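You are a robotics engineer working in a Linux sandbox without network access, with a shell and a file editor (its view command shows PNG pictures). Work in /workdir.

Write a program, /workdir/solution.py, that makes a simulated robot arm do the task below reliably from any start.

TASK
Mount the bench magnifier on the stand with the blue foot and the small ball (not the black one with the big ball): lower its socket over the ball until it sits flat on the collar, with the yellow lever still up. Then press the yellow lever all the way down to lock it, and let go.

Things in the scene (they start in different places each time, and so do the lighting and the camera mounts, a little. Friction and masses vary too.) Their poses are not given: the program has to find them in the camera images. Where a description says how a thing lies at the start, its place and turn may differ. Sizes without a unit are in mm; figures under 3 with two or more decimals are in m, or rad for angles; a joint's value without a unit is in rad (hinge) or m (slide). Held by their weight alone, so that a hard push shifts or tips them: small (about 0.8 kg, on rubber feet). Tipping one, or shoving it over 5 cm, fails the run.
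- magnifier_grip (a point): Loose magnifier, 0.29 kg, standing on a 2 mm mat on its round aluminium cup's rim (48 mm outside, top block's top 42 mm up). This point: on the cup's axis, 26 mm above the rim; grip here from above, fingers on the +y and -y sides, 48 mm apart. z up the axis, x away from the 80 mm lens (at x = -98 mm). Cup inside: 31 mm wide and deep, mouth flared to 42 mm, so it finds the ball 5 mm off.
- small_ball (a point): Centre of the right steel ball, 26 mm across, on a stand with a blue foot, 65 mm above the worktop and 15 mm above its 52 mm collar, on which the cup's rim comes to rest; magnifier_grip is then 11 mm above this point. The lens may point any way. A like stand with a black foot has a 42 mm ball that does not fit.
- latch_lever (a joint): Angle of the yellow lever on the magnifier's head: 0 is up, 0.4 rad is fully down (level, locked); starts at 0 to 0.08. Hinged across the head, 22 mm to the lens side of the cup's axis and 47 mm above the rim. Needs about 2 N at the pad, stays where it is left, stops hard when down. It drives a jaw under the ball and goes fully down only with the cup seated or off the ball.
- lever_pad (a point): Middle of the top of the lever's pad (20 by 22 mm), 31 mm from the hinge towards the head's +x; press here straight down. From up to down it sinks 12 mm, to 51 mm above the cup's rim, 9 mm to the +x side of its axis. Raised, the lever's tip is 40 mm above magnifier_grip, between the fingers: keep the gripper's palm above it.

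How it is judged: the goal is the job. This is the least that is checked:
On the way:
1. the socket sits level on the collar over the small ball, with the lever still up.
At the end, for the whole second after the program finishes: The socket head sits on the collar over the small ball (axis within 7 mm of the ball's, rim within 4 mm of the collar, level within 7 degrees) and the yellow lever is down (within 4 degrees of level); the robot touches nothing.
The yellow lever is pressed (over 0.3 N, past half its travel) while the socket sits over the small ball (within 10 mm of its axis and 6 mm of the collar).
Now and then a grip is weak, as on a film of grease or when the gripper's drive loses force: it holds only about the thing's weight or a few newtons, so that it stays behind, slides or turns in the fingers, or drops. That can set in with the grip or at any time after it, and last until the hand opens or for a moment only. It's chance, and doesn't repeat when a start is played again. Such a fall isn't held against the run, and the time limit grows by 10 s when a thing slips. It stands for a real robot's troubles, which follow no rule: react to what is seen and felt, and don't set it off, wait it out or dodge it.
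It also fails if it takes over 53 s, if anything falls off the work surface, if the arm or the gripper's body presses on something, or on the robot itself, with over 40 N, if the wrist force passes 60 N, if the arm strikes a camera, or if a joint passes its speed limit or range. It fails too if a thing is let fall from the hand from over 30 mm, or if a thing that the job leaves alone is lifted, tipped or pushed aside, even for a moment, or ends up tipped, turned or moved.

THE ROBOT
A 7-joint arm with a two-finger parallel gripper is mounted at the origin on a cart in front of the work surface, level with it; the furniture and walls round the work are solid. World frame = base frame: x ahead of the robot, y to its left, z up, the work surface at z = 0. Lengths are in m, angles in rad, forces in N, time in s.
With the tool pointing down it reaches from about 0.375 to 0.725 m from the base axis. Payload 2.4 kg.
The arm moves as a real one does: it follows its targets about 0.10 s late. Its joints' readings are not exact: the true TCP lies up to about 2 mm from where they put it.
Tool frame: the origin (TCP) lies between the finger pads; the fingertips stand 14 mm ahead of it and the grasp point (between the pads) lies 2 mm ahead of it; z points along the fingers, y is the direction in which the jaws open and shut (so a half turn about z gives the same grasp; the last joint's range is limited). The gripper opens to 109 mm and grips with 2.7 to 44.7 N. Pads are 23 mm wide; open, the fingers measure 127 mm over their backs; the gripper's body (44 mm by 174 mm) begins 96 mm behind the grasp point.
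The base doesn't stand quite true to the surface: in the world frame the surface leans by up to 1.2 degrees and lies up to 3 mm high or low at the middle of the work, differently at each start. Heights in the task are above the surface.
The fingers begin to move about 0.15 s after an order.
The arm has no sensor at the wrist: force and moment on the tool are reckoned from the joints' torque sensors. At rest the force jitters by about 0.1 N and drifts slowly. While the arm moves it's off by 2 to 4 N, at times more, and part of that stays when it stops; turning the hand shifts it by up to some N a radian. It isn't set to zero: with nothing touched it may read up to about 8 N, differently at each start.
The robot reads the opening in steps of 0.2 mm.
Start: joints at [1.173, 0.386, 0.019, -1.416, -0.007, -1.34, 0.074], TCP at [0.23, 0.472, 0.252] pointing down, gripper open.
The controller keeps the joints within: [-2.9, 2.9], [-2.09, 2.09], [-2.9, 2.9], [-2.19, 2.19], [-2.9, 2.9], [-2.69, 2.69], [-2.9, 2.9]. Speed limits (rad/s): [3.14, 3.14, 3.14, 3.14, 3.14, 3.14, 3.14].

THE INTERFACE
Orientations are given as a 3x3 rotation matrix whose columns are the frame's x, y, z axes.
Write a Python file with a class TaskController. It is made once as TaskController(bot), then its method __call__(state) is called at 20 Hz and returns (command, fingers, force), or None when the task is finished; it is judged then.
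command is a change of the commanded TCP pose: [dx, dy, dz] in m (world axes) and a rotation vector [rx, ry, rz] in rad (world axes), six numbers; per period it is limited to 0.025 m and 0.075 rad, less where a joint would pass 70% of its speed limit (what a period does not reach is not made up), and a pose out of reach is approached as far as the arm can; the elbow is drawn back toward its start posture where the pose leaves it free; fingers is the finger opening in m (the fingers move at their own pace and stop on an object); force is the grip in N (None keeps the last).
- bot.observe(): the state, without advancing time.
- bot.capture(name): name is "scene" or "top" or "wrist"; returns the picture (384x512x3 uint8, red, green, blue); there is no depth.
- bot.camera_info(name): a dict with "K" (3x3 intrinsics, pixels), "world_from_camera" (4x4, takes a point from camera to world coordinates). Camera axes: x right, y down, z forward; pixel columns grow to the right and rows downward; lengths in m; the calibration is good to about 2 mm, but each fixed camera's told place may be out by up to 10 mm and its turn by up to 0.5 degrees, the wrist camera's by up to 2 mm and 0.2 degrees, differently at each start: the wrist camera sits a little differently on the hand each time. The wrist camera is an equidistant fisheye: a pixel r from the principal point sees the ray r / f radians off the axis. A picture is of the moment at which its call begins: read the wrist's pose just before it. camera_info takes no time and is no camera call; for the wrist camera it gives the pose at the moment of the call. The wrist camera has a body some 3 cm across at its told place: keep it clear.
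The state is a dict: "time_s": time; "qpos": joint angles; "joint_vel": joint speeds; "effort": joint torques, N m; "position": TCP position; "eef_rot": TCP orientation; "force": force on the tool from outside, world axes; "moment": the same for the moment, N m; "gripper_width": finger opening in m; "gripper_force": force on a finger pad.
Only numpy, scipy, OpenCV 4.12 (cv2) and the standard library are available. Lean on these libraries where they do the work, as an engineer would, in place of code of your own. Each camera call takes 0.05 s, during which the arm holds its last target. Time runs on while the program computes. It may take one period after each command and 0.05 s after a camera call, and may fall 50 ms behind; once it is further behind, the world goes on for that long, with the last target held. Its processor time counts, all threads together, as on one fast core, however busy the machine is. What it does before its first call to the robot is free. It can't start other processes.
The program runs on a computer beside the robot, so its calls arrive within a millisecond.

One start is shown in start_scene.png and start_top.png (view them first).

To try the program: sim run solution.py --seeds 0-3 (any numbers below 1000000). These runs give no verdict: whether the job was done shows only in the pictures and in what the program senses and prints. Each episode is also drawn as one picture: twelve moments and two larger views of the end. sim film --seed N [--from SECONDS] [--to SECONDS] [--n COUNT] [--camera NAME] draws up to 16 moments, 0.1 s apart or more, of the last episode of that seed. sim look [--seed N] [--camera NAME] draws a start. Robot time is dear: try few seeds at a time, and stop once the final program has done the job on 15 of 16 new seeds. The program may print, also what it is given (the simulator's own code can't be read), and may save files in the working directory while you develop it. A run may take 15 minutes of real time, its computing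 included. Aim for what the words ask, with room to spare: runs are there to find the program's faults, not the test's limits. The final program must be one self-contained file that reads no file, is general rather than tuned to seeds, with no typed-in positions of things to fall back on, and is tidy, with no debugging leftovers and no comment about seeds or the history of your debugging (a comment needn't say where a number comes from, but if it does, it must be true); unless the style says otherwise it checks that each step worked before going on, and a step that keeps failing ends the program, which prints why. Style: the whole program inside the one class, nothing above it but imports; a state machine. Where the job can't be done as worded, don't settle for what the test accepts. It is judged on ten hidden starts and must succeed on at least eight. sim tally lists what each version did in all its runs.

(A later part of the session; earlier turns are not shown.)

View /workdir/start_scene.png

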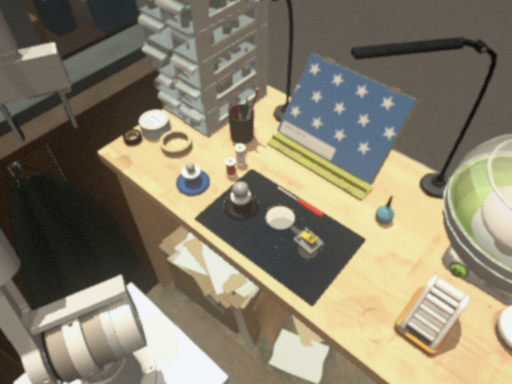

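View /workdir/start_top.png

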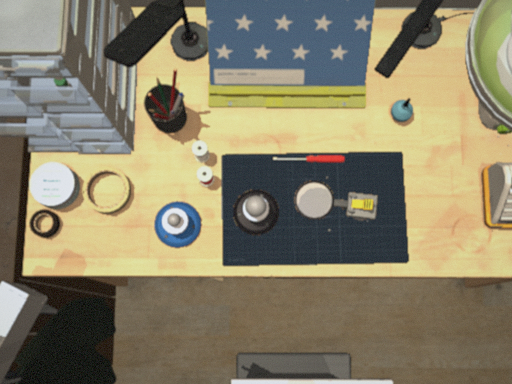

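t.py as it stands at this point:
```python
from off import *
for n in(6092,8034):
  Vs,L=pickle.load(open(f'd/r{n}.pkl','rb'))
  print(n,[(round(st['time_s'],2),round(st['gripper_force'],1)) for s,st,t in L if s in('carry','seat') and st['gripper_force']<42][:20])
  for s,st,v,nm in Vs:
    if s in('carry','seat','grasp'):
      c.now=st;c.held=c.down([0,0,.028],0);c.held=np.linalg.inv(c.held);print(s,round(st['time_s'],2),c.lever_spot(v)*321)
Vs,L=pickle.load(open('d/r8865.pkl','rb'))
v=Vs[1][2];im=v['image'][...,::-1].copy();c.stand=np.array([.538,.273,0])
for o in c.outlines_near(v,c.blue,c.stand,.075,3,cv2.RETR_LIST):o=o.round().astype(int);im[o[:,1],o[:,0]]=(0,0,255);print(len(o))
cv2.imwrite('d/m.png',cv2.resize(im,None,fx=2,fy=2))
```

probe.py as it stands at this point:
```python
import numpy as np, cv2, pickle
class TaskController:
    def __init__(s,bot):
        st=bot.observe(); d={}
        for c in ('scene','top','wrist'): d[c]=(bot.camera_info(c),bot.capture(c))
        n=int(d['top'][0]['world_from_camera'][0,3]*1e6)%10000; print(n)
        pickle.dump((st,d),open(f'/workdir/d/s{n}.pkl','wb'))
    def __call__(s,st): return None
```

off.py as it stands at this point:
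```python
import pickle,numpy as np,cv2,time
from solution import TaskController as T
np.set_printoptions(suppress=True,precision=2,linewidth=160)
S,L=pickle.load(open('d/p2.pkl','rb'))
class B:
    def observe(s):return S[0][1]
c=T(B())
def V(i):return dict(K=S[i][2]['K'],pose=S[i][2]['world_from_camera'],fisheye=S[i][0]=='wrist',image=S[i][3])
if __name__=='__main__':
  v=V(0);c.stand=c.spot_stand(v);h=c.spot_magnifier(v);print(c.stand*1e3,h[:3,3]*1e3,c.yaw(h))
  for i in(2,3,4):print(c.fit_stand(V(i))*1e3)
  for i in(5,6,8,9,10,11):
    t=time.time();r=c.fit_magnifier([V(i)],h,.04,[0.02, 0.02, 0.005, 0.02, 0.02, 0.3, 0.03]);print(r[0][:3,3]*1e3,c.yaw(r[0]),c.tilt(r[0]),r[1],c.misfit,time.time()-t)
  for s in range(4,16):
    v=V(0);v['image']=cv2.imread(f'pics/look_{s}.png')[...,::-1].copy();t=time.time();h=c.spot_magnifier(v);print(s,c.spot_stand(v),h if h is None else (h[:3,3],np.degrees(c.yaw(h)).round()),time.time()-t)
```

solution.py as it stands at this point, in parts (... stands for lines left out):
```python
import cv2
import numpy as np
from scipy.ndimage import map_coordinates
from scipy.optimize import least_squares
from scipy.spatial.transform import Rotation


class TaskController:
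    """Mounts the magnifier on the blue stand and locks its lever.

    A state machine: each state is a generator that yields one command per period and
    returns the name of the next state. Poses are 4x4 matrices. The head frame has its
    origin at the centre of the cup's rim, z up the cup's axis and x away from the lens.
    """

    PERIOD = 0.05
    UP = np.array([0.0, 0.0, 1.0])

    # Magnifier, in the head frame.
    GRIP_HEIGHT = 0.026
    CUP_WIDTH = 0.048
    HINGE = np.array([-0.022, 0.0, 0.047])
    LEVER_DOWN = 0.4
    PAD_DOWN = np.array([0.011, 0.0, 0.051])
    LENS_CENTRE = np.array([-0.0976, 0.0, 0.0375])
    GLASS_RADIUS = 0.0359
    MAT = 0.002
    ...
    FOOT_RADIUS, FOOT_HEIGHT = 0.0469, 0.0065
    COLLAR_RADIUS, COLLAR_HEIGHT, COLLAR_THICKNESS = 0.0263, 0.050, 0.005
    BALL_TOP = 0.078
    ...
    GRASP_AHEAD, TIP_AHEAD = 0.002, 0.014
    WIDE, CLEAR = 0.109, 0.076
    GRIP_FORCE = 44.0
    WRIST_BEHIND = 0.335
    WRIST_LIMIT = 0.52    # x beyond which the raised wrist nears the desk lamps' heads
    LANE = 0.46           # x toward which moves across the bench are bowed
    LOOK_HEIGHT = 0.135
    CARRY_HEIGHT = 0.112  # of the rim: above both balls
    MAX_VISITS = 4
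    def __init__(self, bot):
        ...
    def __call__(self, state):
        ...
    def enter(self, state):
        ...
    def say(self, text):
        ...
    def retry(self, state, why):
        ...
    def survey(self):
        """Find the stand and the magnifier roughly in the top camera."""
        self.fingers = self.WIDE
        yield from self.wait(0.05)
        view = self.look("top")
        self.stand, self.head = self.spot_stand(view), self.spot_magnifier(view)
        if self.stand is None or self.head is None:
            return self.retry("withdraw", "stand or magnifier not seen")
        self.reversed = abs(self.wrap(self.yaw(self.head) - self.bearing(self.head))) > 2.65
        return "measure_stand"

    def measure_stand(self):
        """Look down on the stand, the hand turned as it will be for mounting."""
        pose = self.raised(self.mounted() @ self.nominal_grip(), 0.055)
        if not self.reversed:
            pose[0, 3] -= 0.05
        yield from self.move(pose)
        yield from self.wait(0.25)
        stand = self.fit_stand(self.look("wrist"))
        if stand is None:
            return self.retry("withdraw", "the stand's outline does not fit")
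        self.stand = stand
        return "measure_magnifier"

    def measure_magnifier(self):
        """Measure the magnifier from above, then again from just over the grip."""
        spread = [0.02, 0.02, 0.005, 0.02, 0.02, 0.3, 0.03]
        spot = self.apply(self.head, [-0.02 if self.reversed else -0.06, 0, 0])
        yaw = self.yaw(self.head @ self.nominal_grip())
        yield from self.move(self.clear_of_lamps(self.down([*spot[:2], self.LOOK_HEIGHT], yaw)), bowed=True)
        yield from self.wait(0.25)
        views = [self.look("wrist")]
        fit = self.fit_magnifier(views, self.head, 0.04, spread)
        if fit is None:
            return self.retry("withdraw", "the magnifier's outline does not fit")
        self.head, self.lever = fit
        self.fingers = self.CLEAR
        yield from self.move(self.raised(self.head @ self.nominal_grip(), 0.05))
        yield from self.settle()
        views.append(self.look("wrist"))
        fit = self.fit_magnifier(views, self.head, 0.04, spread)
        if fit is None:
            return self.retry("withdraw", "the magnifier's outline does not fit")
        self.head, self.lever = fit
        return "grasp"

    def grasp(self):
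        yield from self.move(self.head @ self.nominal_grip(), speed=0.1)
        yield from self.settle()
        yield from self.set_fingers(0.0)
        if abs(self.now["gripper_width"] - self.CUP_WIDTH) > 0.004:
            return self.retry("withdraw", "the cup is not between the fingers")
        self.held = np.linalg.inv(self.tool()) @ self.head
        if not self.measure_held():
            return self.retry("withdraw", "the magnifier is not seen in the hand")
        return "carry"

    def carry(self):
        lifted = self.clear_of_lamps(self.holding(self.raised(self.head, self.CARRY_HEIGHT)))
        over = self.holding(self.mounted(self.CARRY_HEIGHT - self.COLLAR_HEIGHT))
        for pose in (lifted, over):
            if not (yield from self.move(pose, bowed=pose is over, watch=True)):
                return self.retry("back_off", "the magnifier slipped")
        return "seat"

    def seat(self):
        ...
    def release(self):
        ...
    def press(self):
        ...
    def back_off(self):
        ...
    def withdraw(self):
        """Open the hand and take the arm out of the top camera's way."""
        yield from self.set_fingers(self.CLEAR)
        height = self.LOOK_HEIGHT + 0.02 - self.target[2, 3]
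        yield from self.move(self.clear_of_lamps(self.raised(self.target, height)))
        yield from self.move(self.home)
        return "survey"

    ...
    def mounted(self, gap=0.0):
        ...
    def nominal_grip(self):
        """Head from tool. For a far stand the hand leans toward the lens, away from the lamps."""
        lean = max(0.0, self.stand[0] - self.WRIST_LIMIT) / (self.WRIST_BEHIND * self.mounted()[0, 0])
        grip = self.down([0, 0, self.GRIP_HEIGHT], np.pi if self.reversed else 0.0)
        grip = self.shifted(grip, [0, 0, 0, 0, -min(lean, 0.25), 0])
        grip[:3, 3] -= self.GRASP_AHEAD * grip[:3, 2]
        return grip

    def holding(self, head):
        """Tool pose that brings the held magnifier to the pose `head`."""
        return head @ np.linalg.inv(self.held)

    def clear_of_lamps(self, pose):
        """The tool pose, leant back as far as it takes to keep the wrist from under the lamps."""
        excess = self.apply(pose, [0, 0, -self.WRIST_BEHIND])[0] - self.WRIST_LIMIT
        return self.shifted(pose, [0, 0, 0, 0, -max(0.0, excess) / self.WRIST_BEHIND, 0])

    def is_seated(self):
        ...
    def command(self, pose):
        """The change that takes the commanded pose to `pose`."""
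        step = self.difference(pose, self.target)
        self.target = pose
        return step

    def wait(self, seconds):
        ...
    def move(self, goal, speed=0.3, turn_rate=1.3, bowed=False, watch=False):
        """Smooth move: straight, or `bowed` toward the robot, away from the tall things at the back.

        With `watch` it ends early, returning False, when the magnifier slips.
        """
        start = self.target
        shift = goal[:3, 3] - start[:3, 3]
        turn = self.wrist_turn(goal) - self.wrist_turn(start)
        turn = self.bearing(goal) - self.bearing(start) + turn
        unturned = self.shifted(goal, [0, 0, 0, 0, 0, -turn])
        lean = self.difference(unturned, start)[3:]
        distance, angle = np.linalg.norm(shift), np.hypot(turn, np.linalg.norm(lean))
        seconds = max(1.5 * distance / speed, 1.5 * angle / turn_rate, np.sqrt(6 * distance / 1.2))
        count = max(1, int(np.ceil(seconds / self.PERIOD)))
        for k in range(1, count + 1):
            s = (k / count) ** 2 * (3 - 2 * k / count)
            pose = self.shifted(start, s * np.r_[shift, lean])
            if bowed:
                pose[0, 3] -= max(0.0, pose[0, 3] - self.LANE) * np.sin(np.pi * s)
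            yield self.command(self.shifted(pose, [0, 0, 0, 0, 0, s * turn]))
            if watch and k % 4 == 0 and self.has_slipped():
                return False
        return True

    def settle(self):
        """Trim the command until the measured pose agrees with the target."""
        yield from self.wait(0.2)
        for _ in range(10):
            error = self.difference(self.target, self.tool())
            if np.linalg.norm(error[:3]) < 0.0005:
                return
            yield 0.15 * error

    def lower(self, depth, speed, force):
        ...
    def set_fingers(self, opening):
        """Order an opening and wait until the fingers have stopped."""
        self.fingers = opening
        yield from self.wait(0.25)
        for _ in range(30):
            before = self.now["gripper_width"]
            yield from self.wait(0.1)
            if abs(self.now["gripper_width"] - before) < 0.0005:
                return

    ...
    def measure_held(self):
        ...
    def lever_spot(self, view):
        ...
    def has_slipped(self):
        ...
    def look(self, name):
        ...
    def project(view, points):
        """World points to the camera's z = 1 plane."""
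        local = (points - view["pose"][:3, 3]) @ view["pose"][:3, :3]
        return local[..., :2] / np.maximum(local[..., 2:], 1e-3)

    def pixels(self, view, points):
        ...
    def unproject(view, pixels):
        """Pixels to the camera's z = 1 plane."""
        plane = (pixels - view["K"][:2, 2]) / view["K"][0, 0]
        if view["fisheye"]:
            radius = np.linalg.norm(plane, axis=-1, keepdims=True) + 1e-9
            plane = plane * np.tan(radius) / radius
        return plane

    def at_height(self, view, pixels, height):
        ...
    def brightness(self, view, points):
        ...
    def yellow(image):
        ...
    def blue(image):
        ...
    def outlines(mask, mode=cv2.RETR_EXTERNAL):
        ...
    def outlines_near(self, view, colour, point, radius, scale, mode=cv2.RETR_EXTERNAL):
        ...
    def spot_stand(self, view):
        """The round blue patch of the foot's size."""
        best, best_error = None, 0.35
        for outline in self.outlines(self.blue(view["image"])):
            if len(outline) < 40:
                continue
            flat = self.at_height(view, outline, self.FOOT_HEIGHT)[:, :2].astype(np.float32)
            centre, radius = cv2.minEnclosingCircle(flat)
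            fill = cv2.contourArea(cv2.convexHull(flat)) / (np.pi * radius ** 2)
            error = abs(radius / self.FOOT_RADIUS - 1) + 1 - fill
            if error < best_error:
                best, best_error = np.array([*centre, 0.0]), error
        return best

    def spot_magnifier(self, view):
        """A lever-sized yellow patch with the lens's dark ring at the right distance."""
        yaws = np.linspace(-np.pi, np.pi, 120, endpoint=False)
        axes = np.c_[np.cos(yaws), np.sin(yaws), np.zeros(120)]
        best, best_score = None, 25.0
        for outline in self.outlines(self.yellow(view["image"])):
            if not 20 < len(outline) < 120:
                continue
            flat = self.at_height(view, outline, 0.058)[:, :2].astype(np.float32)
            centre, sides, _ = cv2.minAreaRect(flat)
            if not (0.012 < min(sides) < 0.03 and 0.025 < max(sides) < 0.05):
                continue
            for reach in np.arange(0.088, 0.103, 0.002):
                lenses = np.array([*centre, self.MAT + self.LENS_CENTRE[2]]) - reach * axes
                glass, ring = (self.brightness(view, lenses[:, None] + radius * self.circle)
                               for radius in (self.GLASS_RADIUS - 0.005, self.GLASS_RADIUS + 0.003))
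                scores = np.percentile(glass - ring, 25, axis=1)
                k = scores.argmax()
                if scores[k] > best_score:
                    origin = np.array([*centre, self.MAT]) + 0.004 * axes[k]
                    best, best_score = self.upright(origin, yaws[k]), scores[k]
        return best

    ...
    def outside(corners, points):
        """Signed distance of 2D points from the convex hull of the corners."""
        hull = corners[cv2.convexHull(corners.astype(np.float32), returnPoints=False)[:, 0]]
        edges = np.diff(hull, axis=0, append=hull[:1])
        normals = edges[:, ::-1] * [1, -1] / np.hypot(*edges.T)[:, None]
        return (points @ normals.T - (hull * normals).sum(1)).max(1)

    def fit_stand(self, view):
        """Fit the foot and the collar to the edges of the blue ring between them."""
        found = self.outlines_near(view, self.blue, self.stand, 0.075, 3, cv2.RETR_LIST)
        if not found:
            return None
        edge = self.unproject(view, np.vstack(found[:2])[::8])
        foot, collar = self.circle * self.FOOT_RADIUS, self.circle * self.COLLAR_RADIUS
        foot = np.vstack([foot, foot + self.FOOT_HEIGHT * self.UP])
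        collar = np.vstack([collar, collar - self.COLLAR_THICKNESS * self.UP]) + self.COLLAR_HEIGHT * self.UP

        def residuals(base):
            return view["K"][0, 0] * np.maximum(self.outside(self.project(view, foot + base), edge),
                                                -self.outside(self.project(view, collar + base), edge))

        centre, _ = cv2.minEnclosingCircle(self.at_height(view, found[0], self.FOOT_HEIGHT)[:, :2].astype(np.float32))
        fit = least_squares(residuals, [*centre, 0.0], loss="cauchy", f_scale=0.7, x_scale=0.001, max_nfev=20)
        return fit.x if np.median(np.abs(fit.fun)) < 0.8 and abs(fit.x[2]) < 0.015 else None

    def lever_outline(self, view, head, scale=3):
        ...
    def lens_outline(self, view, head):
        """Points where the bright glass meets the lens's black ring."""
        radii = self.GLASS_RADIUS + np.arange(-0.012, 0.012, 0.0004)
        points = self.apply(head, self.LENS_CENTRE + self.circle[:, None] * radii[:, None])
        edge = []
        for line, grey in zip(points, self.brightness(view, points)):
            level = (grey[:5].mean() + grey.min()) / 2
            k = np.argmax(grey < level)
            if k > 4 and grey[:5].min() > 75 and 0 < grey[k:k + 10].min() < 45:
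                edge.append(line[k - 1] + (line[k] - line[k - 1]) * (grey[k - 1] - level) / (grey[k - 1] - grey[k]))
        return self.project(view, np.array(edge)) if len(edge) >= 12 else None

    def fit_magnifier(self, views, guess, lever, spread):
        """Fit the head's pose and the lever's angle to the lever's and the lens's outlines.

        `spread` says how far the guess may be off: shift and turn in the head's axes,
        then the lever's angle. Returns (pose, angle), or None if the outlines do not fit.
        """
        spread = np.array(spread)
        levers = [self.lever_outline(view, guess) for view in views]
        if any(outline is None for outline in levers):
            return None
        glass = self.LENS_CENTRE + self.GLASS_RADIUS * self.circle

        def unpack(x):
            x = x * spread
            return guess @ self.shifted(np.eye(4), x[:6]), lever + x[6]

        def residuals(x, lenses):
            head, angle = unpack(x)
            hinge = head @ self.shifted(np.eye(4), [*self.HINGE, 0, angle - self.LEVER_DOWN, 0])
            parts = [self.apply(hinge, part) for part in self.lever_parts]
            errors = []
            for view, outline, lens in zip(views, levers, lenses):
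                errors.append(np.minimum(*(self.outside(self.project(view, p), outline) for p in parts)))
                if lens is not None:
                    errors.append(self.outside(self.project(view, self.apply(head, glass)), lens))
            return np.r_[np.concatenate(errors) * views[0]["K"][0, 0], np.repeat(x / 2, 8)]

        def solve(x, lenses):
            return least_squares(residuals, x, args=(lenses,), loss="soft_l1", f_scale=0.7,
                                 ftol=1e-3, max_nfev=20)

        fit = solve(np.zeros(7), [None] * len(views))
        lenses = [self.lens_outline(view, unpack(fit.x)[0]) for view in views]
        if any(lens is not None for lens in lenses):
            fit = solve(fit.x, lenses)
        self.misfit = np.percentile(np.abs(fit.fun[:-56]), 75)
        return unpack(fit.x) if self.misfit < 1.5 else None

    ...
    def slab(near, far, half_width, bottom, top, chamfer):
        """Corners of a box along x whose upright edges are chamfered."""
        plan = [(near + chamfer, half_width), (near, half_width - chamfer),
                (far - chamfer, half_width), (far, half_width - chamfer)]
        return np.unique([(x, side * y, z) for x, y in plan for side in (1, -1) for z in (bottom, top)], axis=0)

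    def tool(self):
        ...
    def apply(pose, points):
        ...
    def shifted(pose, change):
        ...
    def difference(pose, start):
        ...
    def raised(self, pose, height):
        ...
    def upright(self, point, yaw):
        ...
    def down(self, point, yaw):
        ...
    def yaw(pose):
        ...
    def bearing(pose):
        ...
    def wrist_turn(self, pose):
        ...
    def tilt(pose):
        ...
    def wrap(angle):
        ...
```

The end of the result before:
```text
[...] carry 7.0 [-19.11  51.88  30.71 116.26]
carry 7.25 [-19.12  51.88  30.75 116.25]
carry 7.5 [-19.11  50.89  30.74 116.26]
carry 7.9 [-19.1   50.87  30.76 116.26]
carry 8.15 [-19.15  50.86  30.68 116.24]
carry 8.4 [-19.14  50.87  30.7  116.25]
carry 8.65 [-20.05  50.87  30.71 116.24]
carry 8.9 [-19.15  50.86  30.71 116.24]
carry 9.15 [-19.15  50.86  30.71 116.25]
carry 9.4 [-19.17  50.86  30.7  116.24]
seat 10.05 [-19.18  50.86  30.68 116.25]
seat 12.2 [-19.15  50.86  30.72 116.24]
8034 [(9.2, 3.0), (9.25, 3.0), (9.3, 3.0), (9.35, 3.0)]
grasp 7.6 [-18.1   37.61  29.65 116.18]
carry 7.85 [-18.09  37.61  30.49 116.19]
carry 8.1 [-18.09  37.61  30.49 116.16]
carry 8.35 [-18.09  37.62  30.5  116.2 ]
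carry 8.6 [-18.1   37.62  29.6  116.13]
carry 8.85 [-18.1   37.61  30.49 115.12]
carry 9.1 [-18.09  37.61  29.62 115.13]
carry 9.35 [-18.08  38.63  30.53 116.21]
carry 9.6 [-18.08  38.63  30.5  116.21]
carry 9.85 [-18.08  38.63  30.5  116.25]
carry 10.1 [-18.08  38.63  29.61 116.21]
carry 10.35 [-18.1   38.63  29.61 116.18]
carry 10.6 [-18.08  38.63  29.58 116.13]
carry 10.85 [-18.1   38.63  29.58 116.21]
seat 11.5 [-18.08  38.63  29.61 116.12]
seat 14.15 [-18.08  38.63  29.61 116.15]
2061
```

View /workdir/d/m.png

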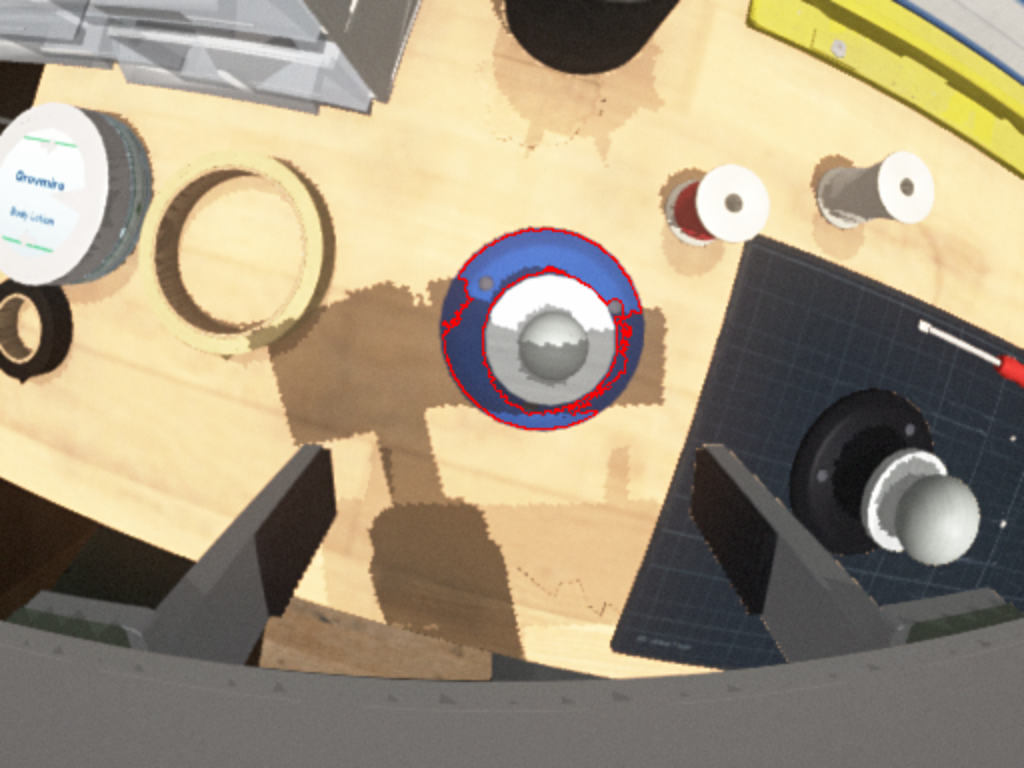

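```bash
cd /workdir; cat > t.py <<'E'
from off import *
import glob
from scipy.optimize import least_squares
def stats(v,P,f):
    u=c.pixels(v,P).round().astype(int).reshape(-1,2);px=v['image'][u[:,1],u[:,0]].astype(float);return np.percentile(f(px),[3,20,50,97])
fb=lambda p:(p[:,2]-p[:,0])/(p[:,2]+10)
fd=lambda p:p[:,2]-p[:,0]
for f in sorted(glob.glob('d/r*.pkl')):
    Vs,L=pickle.load(open(f,'rb'));t=Vs[0][2];s=c.spot_stand(t)
    ring=lambda s:s+np.vstack([c.circle*r for r in(.038,.04,.042)])+[0,0,.007]
    mat=np.array([[x,y,0] for x in np.linspace(.42,.58,20) for y in (-.17,.16)])
    print(f,'top foot',stats(t,ring(s),fb),'mat',stats(t,mat,fb),stats(t,mat,fd))
    v=Vs[1][2];c.stand=s
    for th in(.38,.3,.22,.16):
        c.blue=lambda im:(lambda r,g,b:(b-r>th*(b+10))&(b-r>12))(*cv2.split(im.astype('f')))
        r=c.fit_stand(v);print('    ',th,None if r is None else r*1e3)
    del c.blue
    m=[]
    for s_,st,v,n in Vs[2:]:
        if n=='wrist' and s_!='measure_stand':
            im=v['image'].astype('f');y=(np.minimum(im[...,0],im[...,1])-im[...,2])/(im[...,:2].max(2)+10);k=cv2.erode(c.yellow(v['image']).astype('B'),np.ones((3,3)))[100:330,215:300]>0
            if k.sum():m.append((np.percentile(y[100:330,215:300][k],10),np.percentile((im[...,1]/(im[...,0]+1))[100:330,215:300][k],3)))
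    if m:print('   yellow',np.min(m,0))
E
python3 t.py
```

```text
d/r6092.pkl top foot [0.42 0.57 0.58 0.62] mat [0.08 0.14 0.17 0.22] [ 6.17 10.   12.   16.  ]
     0.38 [436.44 275.51   3.23]
     0.3 [436.47 275.58   3.45]
     0.22 [436.56 275.66   3.87]
     0.16 [436.57 275.72   4.09]
   yellow [0.53 0.81]
d/r8034.pkl top foot [0.05 0.59 0.61 0.65] mat [0.18 0.2  0.22 0.26] [13.17 14.   15.   19.  ]
     0.38 [575.52 257.47  -7.65]
     0.3 [575.48 257.7   -6.37]
     0.22 [575.5  257.67  -5.87]
     0.16 [575.45 257.6   -5.34]
   yellow [0.48 0.76]
d/r8865.pkl top foot [0.1  0.41 0.44 0.47] mat [-0.07 -0.    0.03  0.06] [-5.   -0.2   2.    4.83]
     0.38 None
     0.3 [528.11 265.7   -1.54]
     0.22 [528.23 265.75  -1.15]
     0.16 [528.25 265.79  -0.86]
d/r9649.pkl top foot [0.26 0.57 0.6  0.63] mat [-0.12  0.08  0.24  0.33] [-12.98   6.    17.    22.66]
     0.38 [542.38 288.49  -1.96]
     0.3 [542.28 288.58  -1.59]
     0.22 [542.19 288.72  -1.13]
     0.16 [542.11 288.81  -0.81]
   yellow [0.5  0.77]
```

```bash
cd /workdir; cat > solution.py <<'E'
import cv2
import numpy as np
from scipy.ndimage import map_coordinates
from scipy.optimize import least_squares
from scipy.spatial.transform import Rotation


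class TaskController:
    """Mounts the magnifier on the blue stand and locks its lever.

    A state machine: each state is a generator that yields one command per period and
    returns the name of the next state. The plain run is

        survey, measure_stand, measure_magnifier, grasp, lift_off, carry, seat,
        release, inspect, press, inspect, done

    and assess_slip, set_down and withdraw lead back into it after a mishap.

    Poses are 4x4 matrices. The head frame has its origin at the centre of the cup's rim,
    z up the cup's axis and x away from the lens.
    """

    PERIOD = 0.05
    UP = np.array([0.0, 0.0, 1.0])
    MAX_VISITS = 5

    # Magnifier, in the head frame.
    GRIP_HEIGHT = 0.026
    CUP_WIDTH = 0.048
    HINGE = np.array([-0.022, 0.0, 0.047])
    LEVER_UP, LEVER_DOWN = 0.04, 0.4
    PRESS_POINT = np.array([0.011, 0.0, 0.051])  # on the pad, lever down
    LENS_CENTRE = np.array([-0.0976, 0.0, 0.0375])
    GLASS_RADIUS = 0.0359
    LENS_REACH = 0.14
    MAT = 0.002

    # Stand, above the worktop.
    FOOT_RADIUS, FOOT_HEIGHT = 0.0469, 0.0065
    COLLAR_RADIUS, COLLAR_HEIGHT, COLLAR_THICKNESS = 0.0263, 0.050, 0.005
    BALL_TOP = 0.078

    # Hand.
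    GRASP_AHEAD, TIP_AHEAD, WRIST_BEHIND = 0.002, 0.014, 0.335
    PAD_WIDTH = 0.023
    WIDE, CLEAR = 0.109, 0.076
    FIRM, LIGHT = 44.0, 8.0

    # Room to move in.
    WRIST_LIMIT = 0.52    # x beyond which the raised wrist nears the desk lamps' heads
    LANE = 0.46           # x toward which moves across the bench are bowed
    LOOK_HEIGHT = 0.135
    CARRY_HEIGHT = 0.112  # of the rim: above both balls

    # How far a guess may be off: shift and turn in the head's axes, then the lever's angle.
    STANDING = [0.02, 0.02, 0.005, 0.02, 0.02, 0.3, 0.03]
    FALLEN = [0.03, 0.03, 0.03, 0.1, 0.3, 0.3, 0.05]
    GRIPPED = [0.004, 0.004, 0.002, 0.005, 0.03, 0.03, 0.005]
    SLIPPED = [0.015, 0.002, 0.015, 0.005, 0.4, 0.05, 0.005]
    SEATED = [0.005, 0.005, 0.002, 0.01, 0.02, 0.1, 0.2]

    def __init__(self, bot):
        self.bot = bot
        angles = np.linspace(0, 2 * np.pi, 40, endpoint=False)
        self.circle = np.c_[np.cos(angles), np.sin(angles), np.zeros(40)]
        self.lever_parts = [self.slab(-0.0011, 0.025, 0.0087, -0.0013, 0.0013, 0.0),
                            self.slab(0.022, 0.0406, 0.01065, -0.001, 0.004, 0.002)]
        self.now = bot.observe()
        self.home = self.target = self.tool()
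        self.fingers, self.force = self.WIDE, self.FIRM
        self.stand = None            # centre of the stand's underside
        self.stand_measured = False
        self.head = None             # world from head, when last seen at rest
        self.picked_from = None      # world from head, before the last grasp
        self.held = None             # tool from head
        self.held_box = None         # where the held lever shows in the wrist picture
        self.lever = self.LEVER_UP
        self.pressed_home = False    # the last press ended on the lever's hard stop
        self.reversed = False        # gripped with the wrist camera on the lens side
        self.visits = {}
        self.enter("survey")

    def __call__(self, state):
        self.now = state
        while self.state != "done":
            try:
                return next(self.steps), self.fingers, self.force
            except StopIteration as finished:
                self.enter(finished.value)
        return None

    def enter(self, state):
        self.visits[state] = self.visits.get(state, 0) + 1
        if self.visits[state] > self.MAX_VISITS:
            state = self.because(f"giving up, '{state}' was tried {self.MAX_VISITS} times", "done")
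        self.state = state
        if state != "done":
            self.steps = getattr(self, state)()

    def because(self, reason, state):
        print(f"[{self.now['time_s']:4.1f} s] {self.state} -> {state}: {reason}")
        return state

    # ------------------------------------------------------------------ states

    def survey(self):
        """Find the stand and the magnifier roughly in the top camera."""
        self.fingers = self.WIDE
        yield from self.wait(0.05)
        view = self.look("top")
        if not self.stand_measured:
            self.stand = self.spot_stand(view)
        if self.stand is None:
            return self.because("the blue stand is not seen", "survey")
        self.head = self.spot_magnifier(view)
        if self.head is None:
            return self.because("the magnifier is not seen standing upright", "survey")
        self.reversed = abs(self.wrist_turn(self.head)) > 2.65
        return "measure_stand"

    def measure_stand(self):
        """Look down on the stand, the hand turned as for mounting so that camera errors cancel."""
        pose = self.raised(self.mounted() @ self.nominal_grip(), 0.055)
        if not self.reversed:
            pose[0, 3] -= 0.05
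        if np.linalg.norm(self.head[:2, 3] - self.stand[:2]) < self.LENS_REACH:
            pose = self.clear_of_lamps(self.raised(pose, 0.04))
        yield from self.move(pose)
        yield from self.wait(0.25)
        stand = self.fit_stand(self.look("wrist"))
        if stand is not None:
            self.stand, self.stand_measured = stand, True
        if not self.stand_measured:
            return self.because("the stand's outline does not fit", "withdraw")
        return "measure_magnifier"

    def measure_magnifier(self):
        """Measure the magnifier from above, then again from just over the grip."""
        self.fingers = self.WIDE
        spot = self.apply(self.head, [-0.02 if self.reversed else -0.06, 0, 0])
        height = max(self.LOOK_HEIGHT, min(self.target[2, 3], self.LOOK_HEIGHT + 0.04))
        pose = self.down([*spot[:2], height], self.yaw(self.head @ self.nominal_grip()))
        yield from self.move(self.clear_of_lamps(pose), bowed=True)
        yield from self.wait(0.25)
        views = [self.look("wrist")]
        spread = self.STANDING if self.picked_from is None else self.FALLEN
        if not self.measure_head(views, self.LEVER_UP, spread):
            return self.because("the magnifier's outline does not fit", "withdraw")
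        if self.tilt(self.head) > 0.5:
            return self.because("giving up, the magnifier lies too far tipped to be gripped", "done")
        self.fingers = self.CLEAR
        yield from self.move(self.raised(self.head @ self.nominal_grip(), 0.05))
        yield from self.settle()
        views.append(self.look("wrist"))
        if not self.measure_head(views, self.LEVER_UP, spread):
            return self.because("the magnifier's outline does not fit", "withdraw")
        return "grasp"

    def grasp(self):
        """Close on the cup and measure how it sits in the hand."""
        self.picked_from = self.head
        self.force = self.FIRM
        yield from self.move(self.head @ self.nominal_grip(), speed=0.1)
        yield from self.settle()
        yield from self.set_fingers(0.0)
        if abs(self.now["gripper_width"] - self.CUP_WIDTH) > 0.004:
            return self.because("the cup is not between the fingers", "withdraw")
        self.held = np.linalg.inv(self.tool()) @ self.head
        if not self.measure_held(self.GRIPPED):
            return self.because("the magnifier is not seen in the hand", "withdraw")
        return "lift_off"

    def lift_off(self):
        """Lift a little and see that the magnifier comes along; if not, grip it anew."""
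        gripping = self.target
        yield from self.move(self.raised(gripping, 0.012), speed=0.05)
        yield from self.wait(0.15)
        if not self.has_slipped() and self.now["gripper_force"] > self.FIRM / 2:
            return "carry"
        if self.measure_held(self.SLIPPED):
            self.head = self.tool() @ self.held
            yield from self.lower(self.head[2, 3] - self.picked_from[2, 3], 0.02, 5.0)
            yield from self.wait(0.15)
        yield from self.set_fingers(self.CLEAR)
        self.head = self.picked_from
        yield from self.rise()
        return self.because("the grip is weak", "measure_magnifier")

    def carry(self):
        """Lift, cross the bench and come down to just above the ball."""
        head = self.target @ self.held
        over = self.holding(self.mounted(self.CARRY_HEIGHT - self.COLLAR_HEIGHT))
        legs = [(self.holding(self.mounted(self.hover_gap())), 0.1, False)]
        if np.linalg.norm(head[:2, 3] - self.stand[:2]) > 0.015:
            lifted = self.clear_of_lamps(self.raised(self.target, self.CARRY_HEIGHT - head[2, 3]))
            legs = [(lifted, 0.3, False), (over, 0.3, True)] + legs
        for pose, speed, bowed in legs:
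            if not (yield from self.move(pose, speed=speed, bowed=bowed, watch=True)):
                return self.because("the magnifier slipped", "assess_slip")
        if self.has_slipped() or not self.measure_held(self.GRIPPED):
            return self.because("the magnifier slipped", "assess_slip")
        return "seat"

    def seat(self):
        """Lower the cup over the ball until the rim is felt on the collar."""
        gap = self.hover_gap()
        yield from self.move(self.holding(self.mounted(gap)))
        yield from self.settle()
        if self.has_slipped():
            return self.because("the magnifier slipped", "assess_slip")
        touched = ((yield from self.lower(gap - 0.006, 0.03, 6.0))
                   or (yield from self.lower(0.012, 0.008, 5.0)))
        if not self.measure_held(self.SLIPPED if self.has_slipped() else self.GRIPPED):
            return self.because("the magnifier is out of the hand", "release")
        self.head = self.tool() @ self.held
        if self.is_seated(0.008, 0.008, 0.2):
            return "release"
        return self.because("the cup stopped off the collar" if touched else "the collar was not felt", "set_down")

    def release(self):
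        yield from self.set_fingers(self.CLEAR)
        self.head, self.lever, self.pressed_home = self.mounted(), self.LEVER_UP, False
        yield from self.move(self.raised(self.head @ self.nominal_grip(), 0.06), speed=0.15)
        return "inspect"

    def inspect(self):
        """With the hand clear, see whether the cup is seated and how the lever stands."""
        yield from self.wait(0.2)
        if not self.measure_head([self.look("wrist")], self.lever, self.SEATED):
            return self.because("the magnifier is not seen on the stand", "withdraw")
        if not self.is_seated(0.0065, 0.004, 0.1):
            return self.because("the cup is not seated", "withdraw")
        if self.pressed_home and self.lever > self.LEVER_DOWN - 0.03:
            return self.because("the magnifier is mounted and locked", "done")
        return "press"

    def press(self):
        """Push the pad down with the shut fingertips until the hard stop is felt."""
        pose = self.upright(self.head[:3, 3], self.yaw(self.head)) @ self.nominal_grip()
        lowest_corner = self.PAD_WIDTH / 2 * abs(pose[2, 0]) * self.UP
        pose[:3, 3] = self.apply(self.head, self.PRESS_POINT) - self.TIP_AHEAD * pose[:3, 2] + lowest_corner
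        self.fingers = 0.0
        yield from self.move(self.raised(pose, 0.026), speed=0.1)
        yield from self.set_fingers(0.0)
        yield from self.settle()
        force = 6.0 + 2.0 * self.visits["press"]
        stopped = ((yield from self.lower(0.019, 0.02, force + 2.0))
                   or (yield from self.lower(0.014, 0.008, force)))
        self.pressed_home = stopped and self.now["position"][2] - pose[2, 3] < 0.007
        yield from self.move(self.raised(self.target, 0.004), speed=0.012)
        yield from self.move(self.raised(pose, 0.03))
        yield from self.set_fingers(self.CLEAR)
        self.lever = self.LEVER_DOWN - 0.1
        return "inspect"

    def assess_slip(self):
        """Go on if the hand can make up for the slip; else take the magnifier back or find it."""
        yield from self.wait(0.1)
        if self.now["gripper_width"] < 0.01:
            yield from self.wait(0.5)
            return self.because("the magnifier has dropped", "withdraw")
        if not self.measure_held(self.SLIPPED):
            self.held = self.held @ self.shifted(np.eye(4), [0, 0, 0, 0, -1.0, 0])
            return self.because("it has swung out of sight", "set_down")
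        slip = self.nominal_grip() @ self.held
        slide = np.linalg.norm(self.apply(slip, self.GRIP_HEIGHT * self.UP) - self.GRIP_HEIGHT * self.UP)
        wrist = self.apply(self.holding(self.mounted()), -self.WRIST_BEHIND * self.UP)
        summary = f"it has slid {slide * 1000:.0f} mm and turned {np.degrees(self.tilt(slip)):.0f} degrees"
        usable = slide < 0.018 and self.tilt(slip) < 0.3 and wrist[0] < self.WRIST_LIMIT + 0.03
        return self.because(summary, "carry" if usable and self.visits["carry"] < self.MAX_VISITS - 1 else "set_down")

    def set_down(self):
        """Put the magnifier back where it stood. In a light grip a hanging lens pivots back up."""
        slip = self.nominal_grip() @ self.held
        droop = self.tilt(slip)
        rest = self.upright(self.picked_from[:3, 3], self.yaw(self.picked_from))
        landing = rest @ self.nominal_grip()
        hang = self.LENS_REACH * np.sin(min(droop, np.pi / 2))
        touching = self.shifted(landing, [*(self.LENS_REACH * (np.cos(droop) - 1) * rest[:2, 0]), hang + 0.025, 0, 0, 0])
        height = max(touching[2, 3], self.CARRY_HEIGHT + hang, self.LOOK_HEIGHT + 0.015)
        yield from self.move(self.clear_of_lamps(self.raised(self.target, height - self.target[2, 3])))
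        yield from self.move(self.clear_of_lamps(self.raised(touching, height - touching[2, 3])), bowed=True)
        if self.now["gripper_width"] < 0.01:
            return self.because("the magnifier has dropped", "withdraw")
        yield from self.move(touching, speed=0.15)
        yield from self.wait(0.2)
        self.force = self.LIGHT
        way = self.raised(landing, -0.004)[:3, 3] - touching[:3, 3]
        yield from self.lower(np.linalg.norm(way), 0.04, 8.0, way / np.linalg.norm(way))
        yield from self.set_fingers(self.CLEAR)
        self.head = rest
        yield from self.rise()
        return "measure_magnifier"

    def withdraw(self):
        """Open the hand and take the arm out of the top camera's way."""
        yield from self.set_fingers(self.CLEAR)
        yield from self.rise(0.02)
        yield from self.move(self.home, speed=0.4, bowed=True)
        return "survey"

    # ------------------------------------------------------------------ task poses

    def mounted(self, gap=0.0):
        """Head pose with the rim `gap` above the collar.

        The lens points to the bench's open front, which also keeps the gripper's long
        body from pointing at the drawer tower.
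        """
        return self.upright(self.stand + (self.COLLAR_HEIGHT + gap) * self.UP, 0.0 if self.reversed else 0.3)

    def hover_gap(self):
        return self.BALL_TOP - self.COLLAR_HEIGHT + 0.006

    def nominal_grip(self):
        """Head from tool. For a far stand the hand leans toward the lens, away from the lamps."""
        lean = np.clip((self.stand[0] - self.WRIST_LIMIT) / self.WRIST_BEHIND, 0.0, 0.25)
        grip = self.down(self.GRIP_HEIGHT * self.UP, np.pi if self.reversed else 0.0)
        grip = self.shifted(grip, [0, 0, 0, 0, -lean, 0])
        grip[:3, 3] -= self.GRASP_AHEAD * grip[:3, 2]
        return grip

    def holding(self, head):
        """Tool pose that brings the held magnifier to the pose `head`."""
        return head @ np.linalg.inv(self.held)

    def clear_of_lamps(self, pose):
        """The tool pose, leant back as far as it takes to keep the wrist from under the lamps."""
        excess = self.apply(pose, -self.WRIST_BEHIND * self.UP)[0] - self.WRIST_LIMIT
        return self.shifted(pose, [0, 0, 0, 0, -max(0.0, excess) / self.WRIST_BEHIND, 0])

    def is_seated(self, aside, above, tilt):
        error = self.head[:3, 3] - self.mounted()[:3, 3]
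        return np.hypot(*error[:2]) < aside and abs(error[2]) < above and self.tilt(self.head) < tilt

    # ------------------------------------------------------------------ motion

    def command(self, pose):
        """The change that takes the commanded pose to `pose`."""
        step = self.difference(pose, self.target)
        self.target = pose
        return step

    def wait(self, seconds):
        for _ in range(round(seconds / self.PERIOD)):
            yield np.zeros(6)

    def move(self, goal, speed=0.3, bowed=False, watch=False):
        """Smooth move: straight, or `bowed` toward the robot, away from the tall things at the back.

        With `watch` it ends early, returning False, when the magnifier slips.
        """
        start = self.target
        shift = goal[:3, 3] - start[:3, 3]
        turn = self.bearing(goal) + self.wrist_turn(goal) - self.bearing(start) - self.wrist_turn(start)
        lean = self.difference(self.shifted(goal, [0, 0, 0, 0, 0, -turn]), start)[3:]
        distance, angle = np.linalg.norm(shift), np.hypot(turn, np.linalg.norm(lean))
        seconds = max(1.5 * distance / speed, np.sqrt(5.0 * distance), 1.15 * angle, np.sqrt(1.5 * angle))
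        count = int(np.ceil(seconds / self.PERIOD))
        for k in range(1, count + 1):
            s = (k / count) ** 2 * (3 - 2 * k / count)
            pose = self.shifted(start, s * np.r_[shift, lean])
            if bowed:
                pose[0, 3] -= max(0.0, pose[0, 3] - self.LANE) * np.sin(np.pi * s)
            yield self.command(self.shifted(pose, [0, 0, 0, 0, 0, s * turn]))
            if watch and k % 4 == 0 and self.has_slipped():
                return False
        return True

    def rise(self, extra=0.0):
        height = max(0.0, self.LOOK_HEIGHT + extra - self.target[2, 3])
        yield from self.move(self.raised(self.target, min(height, 0.045)))
        if height > 0.045:
            yield from self.move(self.clear_of_lamps(self.raised(self.target, height - 0.045)))

    def settle(self):
        """Trim the command until the measured pose agrees with the target."""
        yield from self.wait(0.2)
        for _ in range(10):
            error = self.difference(self.target, self.tool())
            if np.linalg.norm(error[:3]) < 0.0005:
                return
            yield 0.15 * error

    def lower(self, depth, speed, force, direction=-UP):
        """Go down by at most `depth`; True if stopped by `force` from below."""
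        free = self.now["force"][2]
        step = np.r_[speed * self.PERIOD * direction, 0, 0, 0]
        for _ in range(round(depth / (speed * self.PERIOD))):
            yield self.command(self.shifted(self.target, step))
            if self.now["force"][2] - free > force:
                yield self.command(self.raised(self.target, self.now["position"][2] - self.target[2, 3]))
                return True
        return False

    def set_fingers(self, opening):
        """Order an opening and wait until the fingers have stopped."""
        self.fingers = opening
        yield from self.wait(0.25)
        for _ in range(30):
            before = self.now["gripper_width"]
            yield from self.wait(0.1)
            if abs(self.now["gripper_width"] - before) < 0.0005:
                return

    # ------------------------------------------------------------------ measuring the magnifier

    def measure_head(self, views, lever, spread):
        fit = self.fit_magnifier(views, self.head, lever, spread)
        if fit is not None:
            self.head, self.lever = fit
        return fit is not None

    def measure_held(self, spread):
        """Update the magnifier's pose in the hand; False if it is not found there."""
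        view = self.look("wrist")
        if self.now["gripper_width"] < self.CUP_WIDTH - 0.006:
            return False
        fit = self.fit_magnifier([view], self.tool() @ self.held, self.lever, spread)
        if fit is None:
            return False
        self.held = np.linalg.inv(self.tool()) @ fit[0]
        self.held_box = self.lever_box(view)
        return self.held_box is not None

    def lever_box(self, view):
        outline = self.lever_outline(view, self.tool() @ self.held, scale=1)
        return None if outline is None else np.r_[outline.min(0), outline.max(0)]

    def has_slipped(self):
        """Whether the lever has moved in the wrist picture since the grip was last measured."""
        if self.now["gripper_width"] < self.CUP_WIDTH - 0.006:
            return True
        box = self.lever_box(self.look("wrist"))
        return box is None or np.abs(box - self.held_box).max() > 0.018

    # ------------------------------------------------------------------ cameras

    def look(self, name):
        self.now = self.bot.observe()
        info = self.bot.camera_info(name)
        return {"K": info["K"], "pose": info["world_from_camera"], "fisheye": name == "wrist",
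                "image": self.bot.capture(name)}

    @staticmethod
    def project(view, points):
        """World points to the camera's z = 1 plane."""
        local = (points - view["pose"][:3, 3]) @ view["pose"][:3, :3]
        return local[..., :2] / np.maximum(local[..., 2:], 1e-3)

    def pixels(self, view, points):
        plane = self.project(view, points)
        if view["fisheye"]:
            radius = np.linalg.norm(plane, axis=-1, keepdims=True) + 1e-9
            plane = plane * np.arctan(radius) / radius
        return plane * view["K"][0, 0] + view["K"][:2, 2]

    @staticmethod
    def unproject(view, pixels):
        """Pixels to the camera's z = 1 plane."""
        plane = (pixels - view["K"][:2, 2]) / view["K"][0, 0]
        if view["fisheye"]:
            radius = np.linalg.norm(plane, axis=-1, keepdims=True) + 1e-9
            plane = plane * np.tan(radius) / radius
        return plane

    def at_height(self, view, pixels, height):
        """The x and y at which the pixels' rays meet a level plane."""
        plane = self.unproject(view, pixels)
        rays = np.c_[plane, np.ones(len(plane))] @ view["pose"][:3, :3].T
        origin = view["pose"][:3, 3]
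        return (origin + rays * (height - origin[2]) / rays[:, 2:])[:, :2].astype(np.float32)

    def brightness(self, view, points):
        if "grey" not in view:
            view["grey"] = cv2.cvtColor(view["image"], cv2.COLOR_RGB2GRAY).astype(np.float32)
        pixels = self.pixels(view, points)
        return map_coordinates(view["grey"], [pixels[..., 1], pixels[..., 0]], order=1)

    # ------------------------------------------------------------------ finding things

    @staticmethod
    def yellowness(image):
        red, green, blue = cv2.split(image.astype(np.float32))
        low, high = np.minimum(red, green), np.maximum(red, green)
        return (low - blue) / (high + 10) * ((low > 0.65 * high) & (low - blue > 20))

    @staticmethod
    def blueness(image):
        red, _, blue = cv2.split(image.astype(np.float32))
        return (blue - red) / (blue + 10) * (blue - red > 12)

    @staticmethod
    def outlines(mask, mode):
        return [c[:, 0] for c in cv2.findContours(mask.astype(np.uint8), mode, cv2.CHAIN_APPROX_NONE)[0]]

    def outlines_near(self, view, colour, share, point, radius, scale, mode):
        """Outlines, in pixels and nearest first, where a colour passes `share` of its peak round a point."""
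        half = radius * view["K"][0, 0] / np.linalg.norm(point - view["pose"][:3, 3])
        centre = self.pixels(view, point)
        low, high = np.maximum(centre - half, 0).astype(int), np.maximum(centre + half, 0).astype(int)
        crop = view["image"][low[1]:high[1], low[0]:high[0]]
        if min(crop.shape[:2]) < 20:
            return []
        peak = max(0.35, np.partition(colour(crop).ravel(), -300)[-300])
        mask = colour(cv2.resize(crop, None, fx=scale, fy=scale)) > share * peak
        found = [(c + 0.5) / scale - 0.5 + low for c in self.outlines(mask, mode)
                 if cv2.contourArea(c) > 250 * scale ** 2]
        return sorted(found, key=lambda c: np.linalg.norm(c - centre, axis=1).mean())

    def spot_stand(self, view):
        """The round blue patch of the foot's size."""
        blueness = self.blueness(view["image"])
        best, best_error = None, 0.35
        for level in (0.45, 0.35, 0.25):
            for outline in self.outlines(blueness > level, cv2.RETR_LIST):
                if len(outline) < 80:
                    continue
                flat = self.at_height(view, outline, self.FOOT_HEIGHT)
                centre, radius = cv2.minEnclosingCircle(flat)
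                fill = cv2.contourArea(cv2.convexHull(flat)) / (np.pi * radius ** 2)
                error = abs(radius / self.FOOT_RADIUS - 1) + 1 - fill
                if error < best_error:
                    best, best_error = np.array([*centre, 0.0]), error
        return best

    def spot_magnifier(self, view):
        """A lever-sized yellow patch with the lens's dark ring at the right distance."""
        yellowness = self.yellowness(view["image"])
        yaws = np.linspace(-np.pi, np.pi, 120, endpoint=False)
        axes = np.c_[np.cos(yaws), np.sin(yaws), np.zeros(120)]
        best, best_score = None, 20.0
        for level in (0.38, 0.28, 0.48):
            for outline in self.outlines(yellowness > level, cv2.RETR_LIST):
                if not 25 < len(outline) < 120:
                    continue
                centre, sides, _ = cv2.minAreaRect(self.at_height(view, outline, 0.058))
                if not (0.012 < min(sides) < 0.03 and 0.025 < max(sides) < 0.05):
                    continue
                for reach in np.arange(0.082, 0.104, 0.002):
                    lenses = np.array([*centre, self.MAT + self.LENS_CENTRE[2]]) - reach * axes
                    glass, ring = (self.brightness(view, lenses[:, None] + radius * self.circle)
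                                   for radius in (self.GLASS_RADIUS - 0.005, self.GLASS_RADIUS + 0.003))
                    scores = np.percentile(glass - ring, 25, axis=1)
                    k = scores.argmax()
                    if scores[k] > best_score:
                        origin = np.array([*centre, self.MAT]) + 0.004 * axes[k]
                        best, best_score = self.upright(origin, yaws[k]), scores[k]
            if best is not None:
                break
        return best

    @staticmethod
    def outside(corners, points):
        """Signed distance of 2D points from the convex hull of the corners."""
        hull = corners[cv2.convexHull(corners.astype(np.float32), returnPoints=False)[:, 0]]
        edges = np.diff(hull, axis=0, append=hull[:1])
        normals = edges[:, ::-1] * [1, -1] / (np.hypot(*edges.T)[:, None] + 1e-12)
        return (points @ normals.T - (hull * normals).sum(1)).max(1)

    def fit_stand(self, view):
        """Fit the foot and the collar to the edges of the blue ring between them."""
        foot, collar = self.circle * self.FOOT_RADIUS, self.circle * self.COLLAR_RADIUS
        foot = np.vstack([foot, foot + self.FOOT_HEIGHT * self.UP])
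        collar = np.vstack([collar, collar - self.COLLAR_THICKNESS * self.UP]) + self.COLLAR_HEIGHT * self.UP

        def residuals(base, edge):
            return view["K"][0, 0] * np.maximum(self.outside(self.project(view, foot + base), edge),
                                                -self.outside(self.project(view, collar + base), edge))

        for share in (0.4, 0.25, 0.55):
            found = self.outlines_near(view, self.blueness, share, self.stand, 0.075, 3, cv2.RETR_LIST)
            flats = [self.at_height(view, outline, self.FOOT_HEIGHT) for outline in found]
            near = [k for k, flat in enumerate(flats) if np.linalg.norm(flat.mean(0) - self.stand[:2]) < 0.045]
            if not near:
                continue
            centre, _ = cv2.minEnclosingCircle(np.vstack([flats[k] for k in near]))
            edge = self.unproject(view, np.vstack([found[k] for k in near])[::8])
            fit = least_squares(residuals, [*centre, 0.0], args=(edge,), loss="cauchy", f_scale=0.7,
                                x_scale=0.001, max_nfev=20)
            if np.percentile(np.abs(fit.fun), 65) < 1.0 and abs(fit.x[2]) < 0.015:
                return fit.x
        return None

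    def lever_outline(self, view, head, scale=3):
        middle = self.apply(head, [-0.004, 0, 0.056])
        found = self.outlines_near(view, self.yellowness, 0.63, middle, 0.05, scale, cv2.RETR_EXTERNAL)
        return self.unproject(view, found[0][::max(1, len(found[0]) // 70)]) if found else None

    def lens_outline(self, view, head):
        """Points where the bright glass meets the lens's black ring."""
        radii = self.GLASS_RADIUS + np.arange(-0.016, 0.016, 0.0004)
        points = self.apply(head, self.LENS_CENTRE + self.circle[:, None] * radii[:, None])
        edge = []
        for line, grey in zip(points, self.brightness(view, points)):
            glass = grey[:5].min()
            level = (glass + grey.min()) / 2
            k = np.argmax(grey < level)
            if k > 4 and glass > 75 and 0 < grey[k:k + 10].min() < max(45, 0.3 * glass):
                edge.append(line[k - 1] + (line[k] - line[k - 1]) * (grey[k - 1] - level) / (grey[k - 1] - grey[k]))
        return self.project(view, np.array(edge)) if len(edge) >= 12 else None

    def fit_magnifier(self, views, guess, lever, spread):
        """Fit the head's pose and the lever's angle to the lever's and the lens's outlines.

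        Returns (pose, angle), or None if the outlines do not fit.
        """
        levers = [self.lever_outline(view, guess) for view in views]
        if any(outline is None for outline in levers):
            return None
        glass = self.LENS_CENTRE + self.GLASS_RADIUS * self.circle

        def unpack(x):
            x = x * spread
            return guess @ self.shifted(np.eye(4), x[:6]), lever + x[6]

        def misfits(x, lenses):
            head, angle = unpack(x)
            hinge = head @ self.shifted(np.eye(4), [*self.HINGE, 0, angle - self.LEVER_DOWN, 0])
            parts = [self.apply(hinge, part) for part in self.lever_parts]
            errors = []
            for view, outline, lens in zip(views, levers, lenses):
                errors.append(np.minimum(*(self.outside(self.project(view, p), outline) for p in parts)))
                if lens is not None:
                    errors.append(self.outside(self.project(view, self.apply(head, glass)), lens))
            return np.concatenate(errors) * views[0]["K"][0, 0]

        def solve(start, lenses):
            return least_squares(lambda x: np.r_[misfits(x, lenses), np.repeat(x / 2, 8)], start,
                                 loss="soft_l1", f_scale=0.7, ftol=1e-3, max_nfev=25).x

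        x = solve(np.zeros(7), [None] * len(views))
        lenses = [self.lens_outline(view, unpack(x)[0]) for view in views]
        if any(lens is not None for lens in lenses):
            x = solve(x, lenses)
        return unpack(x) if np.percentile(np.abs(misfits(x, lenses)), 75) < 1.3 else None

    # ------------------------------------------------------------------ geometry

    @staticmethod
    def slab(near, far, half_width, bottom, top, chamfer):
        """Corners of a box along x whose upright edges are chamfered."""
        plan = [(near + chamfer, half_width), (near, half_width - chamfer),
                (far - chamfer, half_width), (far, half_width - chamfer)]
        return np.unique([(x, side * y, z) for x, y in plan for side in (1, -1) for z in (bottom, top)], axis=0)

    def tool(self):
        pose = np.eye(4)
        pose[:3, :3], pose[:3, 3] = self.now["eef_rot"], self.now["position"]
        return pose

    @staticmethod
    def apply(pose, points):
        return np.asarray(points) @ pose[:3, :3].T + pose[:3, 3]

    @staticmethod
    def shifted(pose, change):
        """The pose moved by change[:3] and turned on the spot by change[3:], in its parent's axes."""
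        change = np.asarray(change, dtype=float)
        moved = pose.copy()
        moved[:3, 3] += change[:3]
        moved[:3, :3] = cv2.Rodrigues(change[3:])[0] @ pose[:3, :3]
        return moved

    @staticmethod
    def difference(pose, start):
        turn = Rotation.from_matrix(pose[:3, :3] @ start[:3, :3].T).as_rotvec()
        return np.r_[pose[:3, 3] - start[:3, 3], turn]

    def raised(self, pose, height):
        return self.shifted(pose, [0, 0, height, 0, 0, 0])

    def upright(self, point, yaw):
        return self.shifted(np.eye(4), [*point, 0, 0, yaw])

    def down(self, point, yaw):
        return self.upright(point, yaw) @ np.diag([1.0, -1.0, -1.0, 1.0])

    @staticmethod
    def yaw(pose):
        return np.arctan2(pose[1, 0], pose[0, 0])

    @staticmethod
    def bearing(pose):
        return np.arctan2(pose[1, 3], pose[0, 3])

    def wrist_turn(self, pose):
        """Yaw against the arm's own direction, within half a turn, as the last joint needs it."""
        return (self.yaw(pose) - self.bearing(pose) + np.pi) % (2 * np.pi) - np.pi

    @staticmethod
    def tilt(pose):
        return np.arccos(np.clip(pose[2, 2], -1, 1))
E
python3 - <<'E'
w=open('wrap.txt').read()
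w=w.replace("def is_seated(s):\n        r=super().is_seated()","def is_seated(s,*a):\n        r=super().is_seated(*a)")
w=w.replace("lever %.3f mis %.2f t %.3f'%(r[1],getattr(s,'misfit',0),t)","lever %.3f t %.3f'%(r[1],t)")
w=w.replace("if r[1]>0.03: s.off=1\n                elif e[0]<=t<e[0]+e[1]: r=(r[0],r[1],e[2])","if r[1]>0.03: s.off=1\n                elif e[0]<=t<e[0]+e[1]: r=(r[0],e[2],e[3])")
w=w.replace("            pickle.dump","            print('   weak',[(round(st['time_s'],2),round(st['gripper_force'])) for n,st,t in s.log if n in('lift_off','carry','seat','assess_slip') and st['gripper_force']<40][:8],'q7',round(max(abs(st['qpos'][6]) for n,st,t in s.log),2))\n            pickle.dump")
w=w.replace("""print(f"  {s.now['time_s']:.1f} -> {st}");""","""print(f"  {s.now['time_s']:.1f} -> {st}") if VERB else 0;""")
w=w.replace("        else: print('   fit'","        elif VERB or s.state in('assess_slip','inspect') or s.visits.get('measure_magnifier',0)>1: print('   fit'")
open('wrap.txt','w').write(w)
E
cat > mk.sh <<'E'
(cat solution.py wrap.txt; echo "EMU=${1:-None}"; echo "VERB=${2:-0}") > dev.py
E
cat > t.py <<'E'
from off import *
import glob
for f in sorted(glob.glob('d/r*.pkl')):
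    Vs,L=pickle.load(open(f,'rb'));t=Vs[0][2];c.stand=c.spot_stand(t);h=c.spot_magnifier(t);print(f,c.stand*1e3,c.fit_stand(Vs[1][2])*1e3)
    W=[v for s,st,v,n in Vs if s=='measure_magnifier']
    for sp in(c.STANDING,c.FALLEN):
      for k in(1,2):
        if W:r=c.fit_magnifier(W[:k],h,.04,sp);print('   ',r[0][:3,3]*1e3,c.yaw(r[0]).round(3),c.tilt(r[0]).round(3),r[1].round(3))
for s in range(4,16):
    v=V(0);v['image']=cv2.imread(f'pics/look_{s}.png')[...,::-1].copy();t=time.time();h=c.spot_magnifier(v);print(s,c.spot_stand(v),h if h is None else (h[:3,3],np.degrees(c.yaw(h)).round()),time.time()-t)
E
python3 t.py
```

```text
d/r6092.pkl [445.06 277.7    0.  ] [436.49 275.59   3.64]
    [469.33 -26.58   1.84] 0.166 0.003 0.048
    [469.21 -26.51   1.89] 0.168 0.004 0.075
    [469.25 -26.25   1.79] 0.168 0.009 0.055
    [469.2  -26.32   1.96] 0.168 0.007 0.079
d/r8034.pkl [586.04 261.07   0.  ] [575.48 257.66  -5.87]
    [ 450.65 -108.75   -0.11] -0.657 0.015 0.074
    [ 450.89 -108.94    0.91] -0.657 0.015 0.083
    [ 449.52 -108.69   -2.2 ] -0.66 0.031 0.088
    [ 450.38 -109.52    0.76] -0.66 0.028 0.085
d/r8865.pkl [537.93 272.88   0.  ] [528.24 265.74  -1.13]
d/r9649.pkl [542.47 284.46   0.  ] [542.28 288.63  -1.52]
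    [ 493.81 -131.57   -5.55] 2.358 0.016 0.042
    [ 493.73 -130.89   -4.57] 2.358 0.031 0.043
    [ 494.19 -130.42   -4.04] 2.353 0.041 0.048
    [ 494.41 -129.93   -3.91] 2.353 0.046 0.055
4 [0.52 0.31 0.  ] (array([0.45, 0.01, 0.  ]), np.float64(123.0)) 0.02596306800842285
5 [0.55 0.3  0.  ] (array([ 0.51, -0.11,  0.  ]), np.float64(138.0)) 0.03431558609008789
6 [0.47 0.31 0.  ] (array([ 0.47, -0.11,  0.  ]), np.float64(-123.0)) 0.022533416748046875
7 [0.45 0.32 0.  ] (array([ 0.45, -0.03,  0.  ]), np.float64(-99.0)) 0.026574134826660156
8 [0.42 0.33 0.  ] (array([ 0.5 , -0.03,  0.  ]), np.float64(54.0)) 0.03322768211364746
9 [0.59 0.25 0.  ] (array([ 0.47, -0.11,  0.  ]), np.float64(-39.0)) 0.028825044631958008
10 [0.56 0.29 0.  ] (array([ 0.51, -0.04,  0.  ]), np.float64(78.0)) 0.020924091339111328
11 [0.52 0.28 0.  ] (array([ 0.51, -0.01,  0.  ]), np.float64(66.0)) 0.023877859115600586
12 [0.58 0.32 0.  ] (array([ 0.49, -0.04,  0.  ]), np.float64(-162.0)) 0.02588367462158203
13 [0.56 0.27 0.  ] (array([ 0.6 , -0.14,  0.  ]), np.float64(96.0)) 0.022660255432128906
14 [0.54 0.29 0.  ] (array([0.45, 0.02, 0.  ]), np.float64(63.0)) 0.022995471954345703
15 [0.49 0.26 0.  ] (array([ 0.49, -0.12,  0.  ]), np.float64(6.0)) 0.02228522300720215
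```

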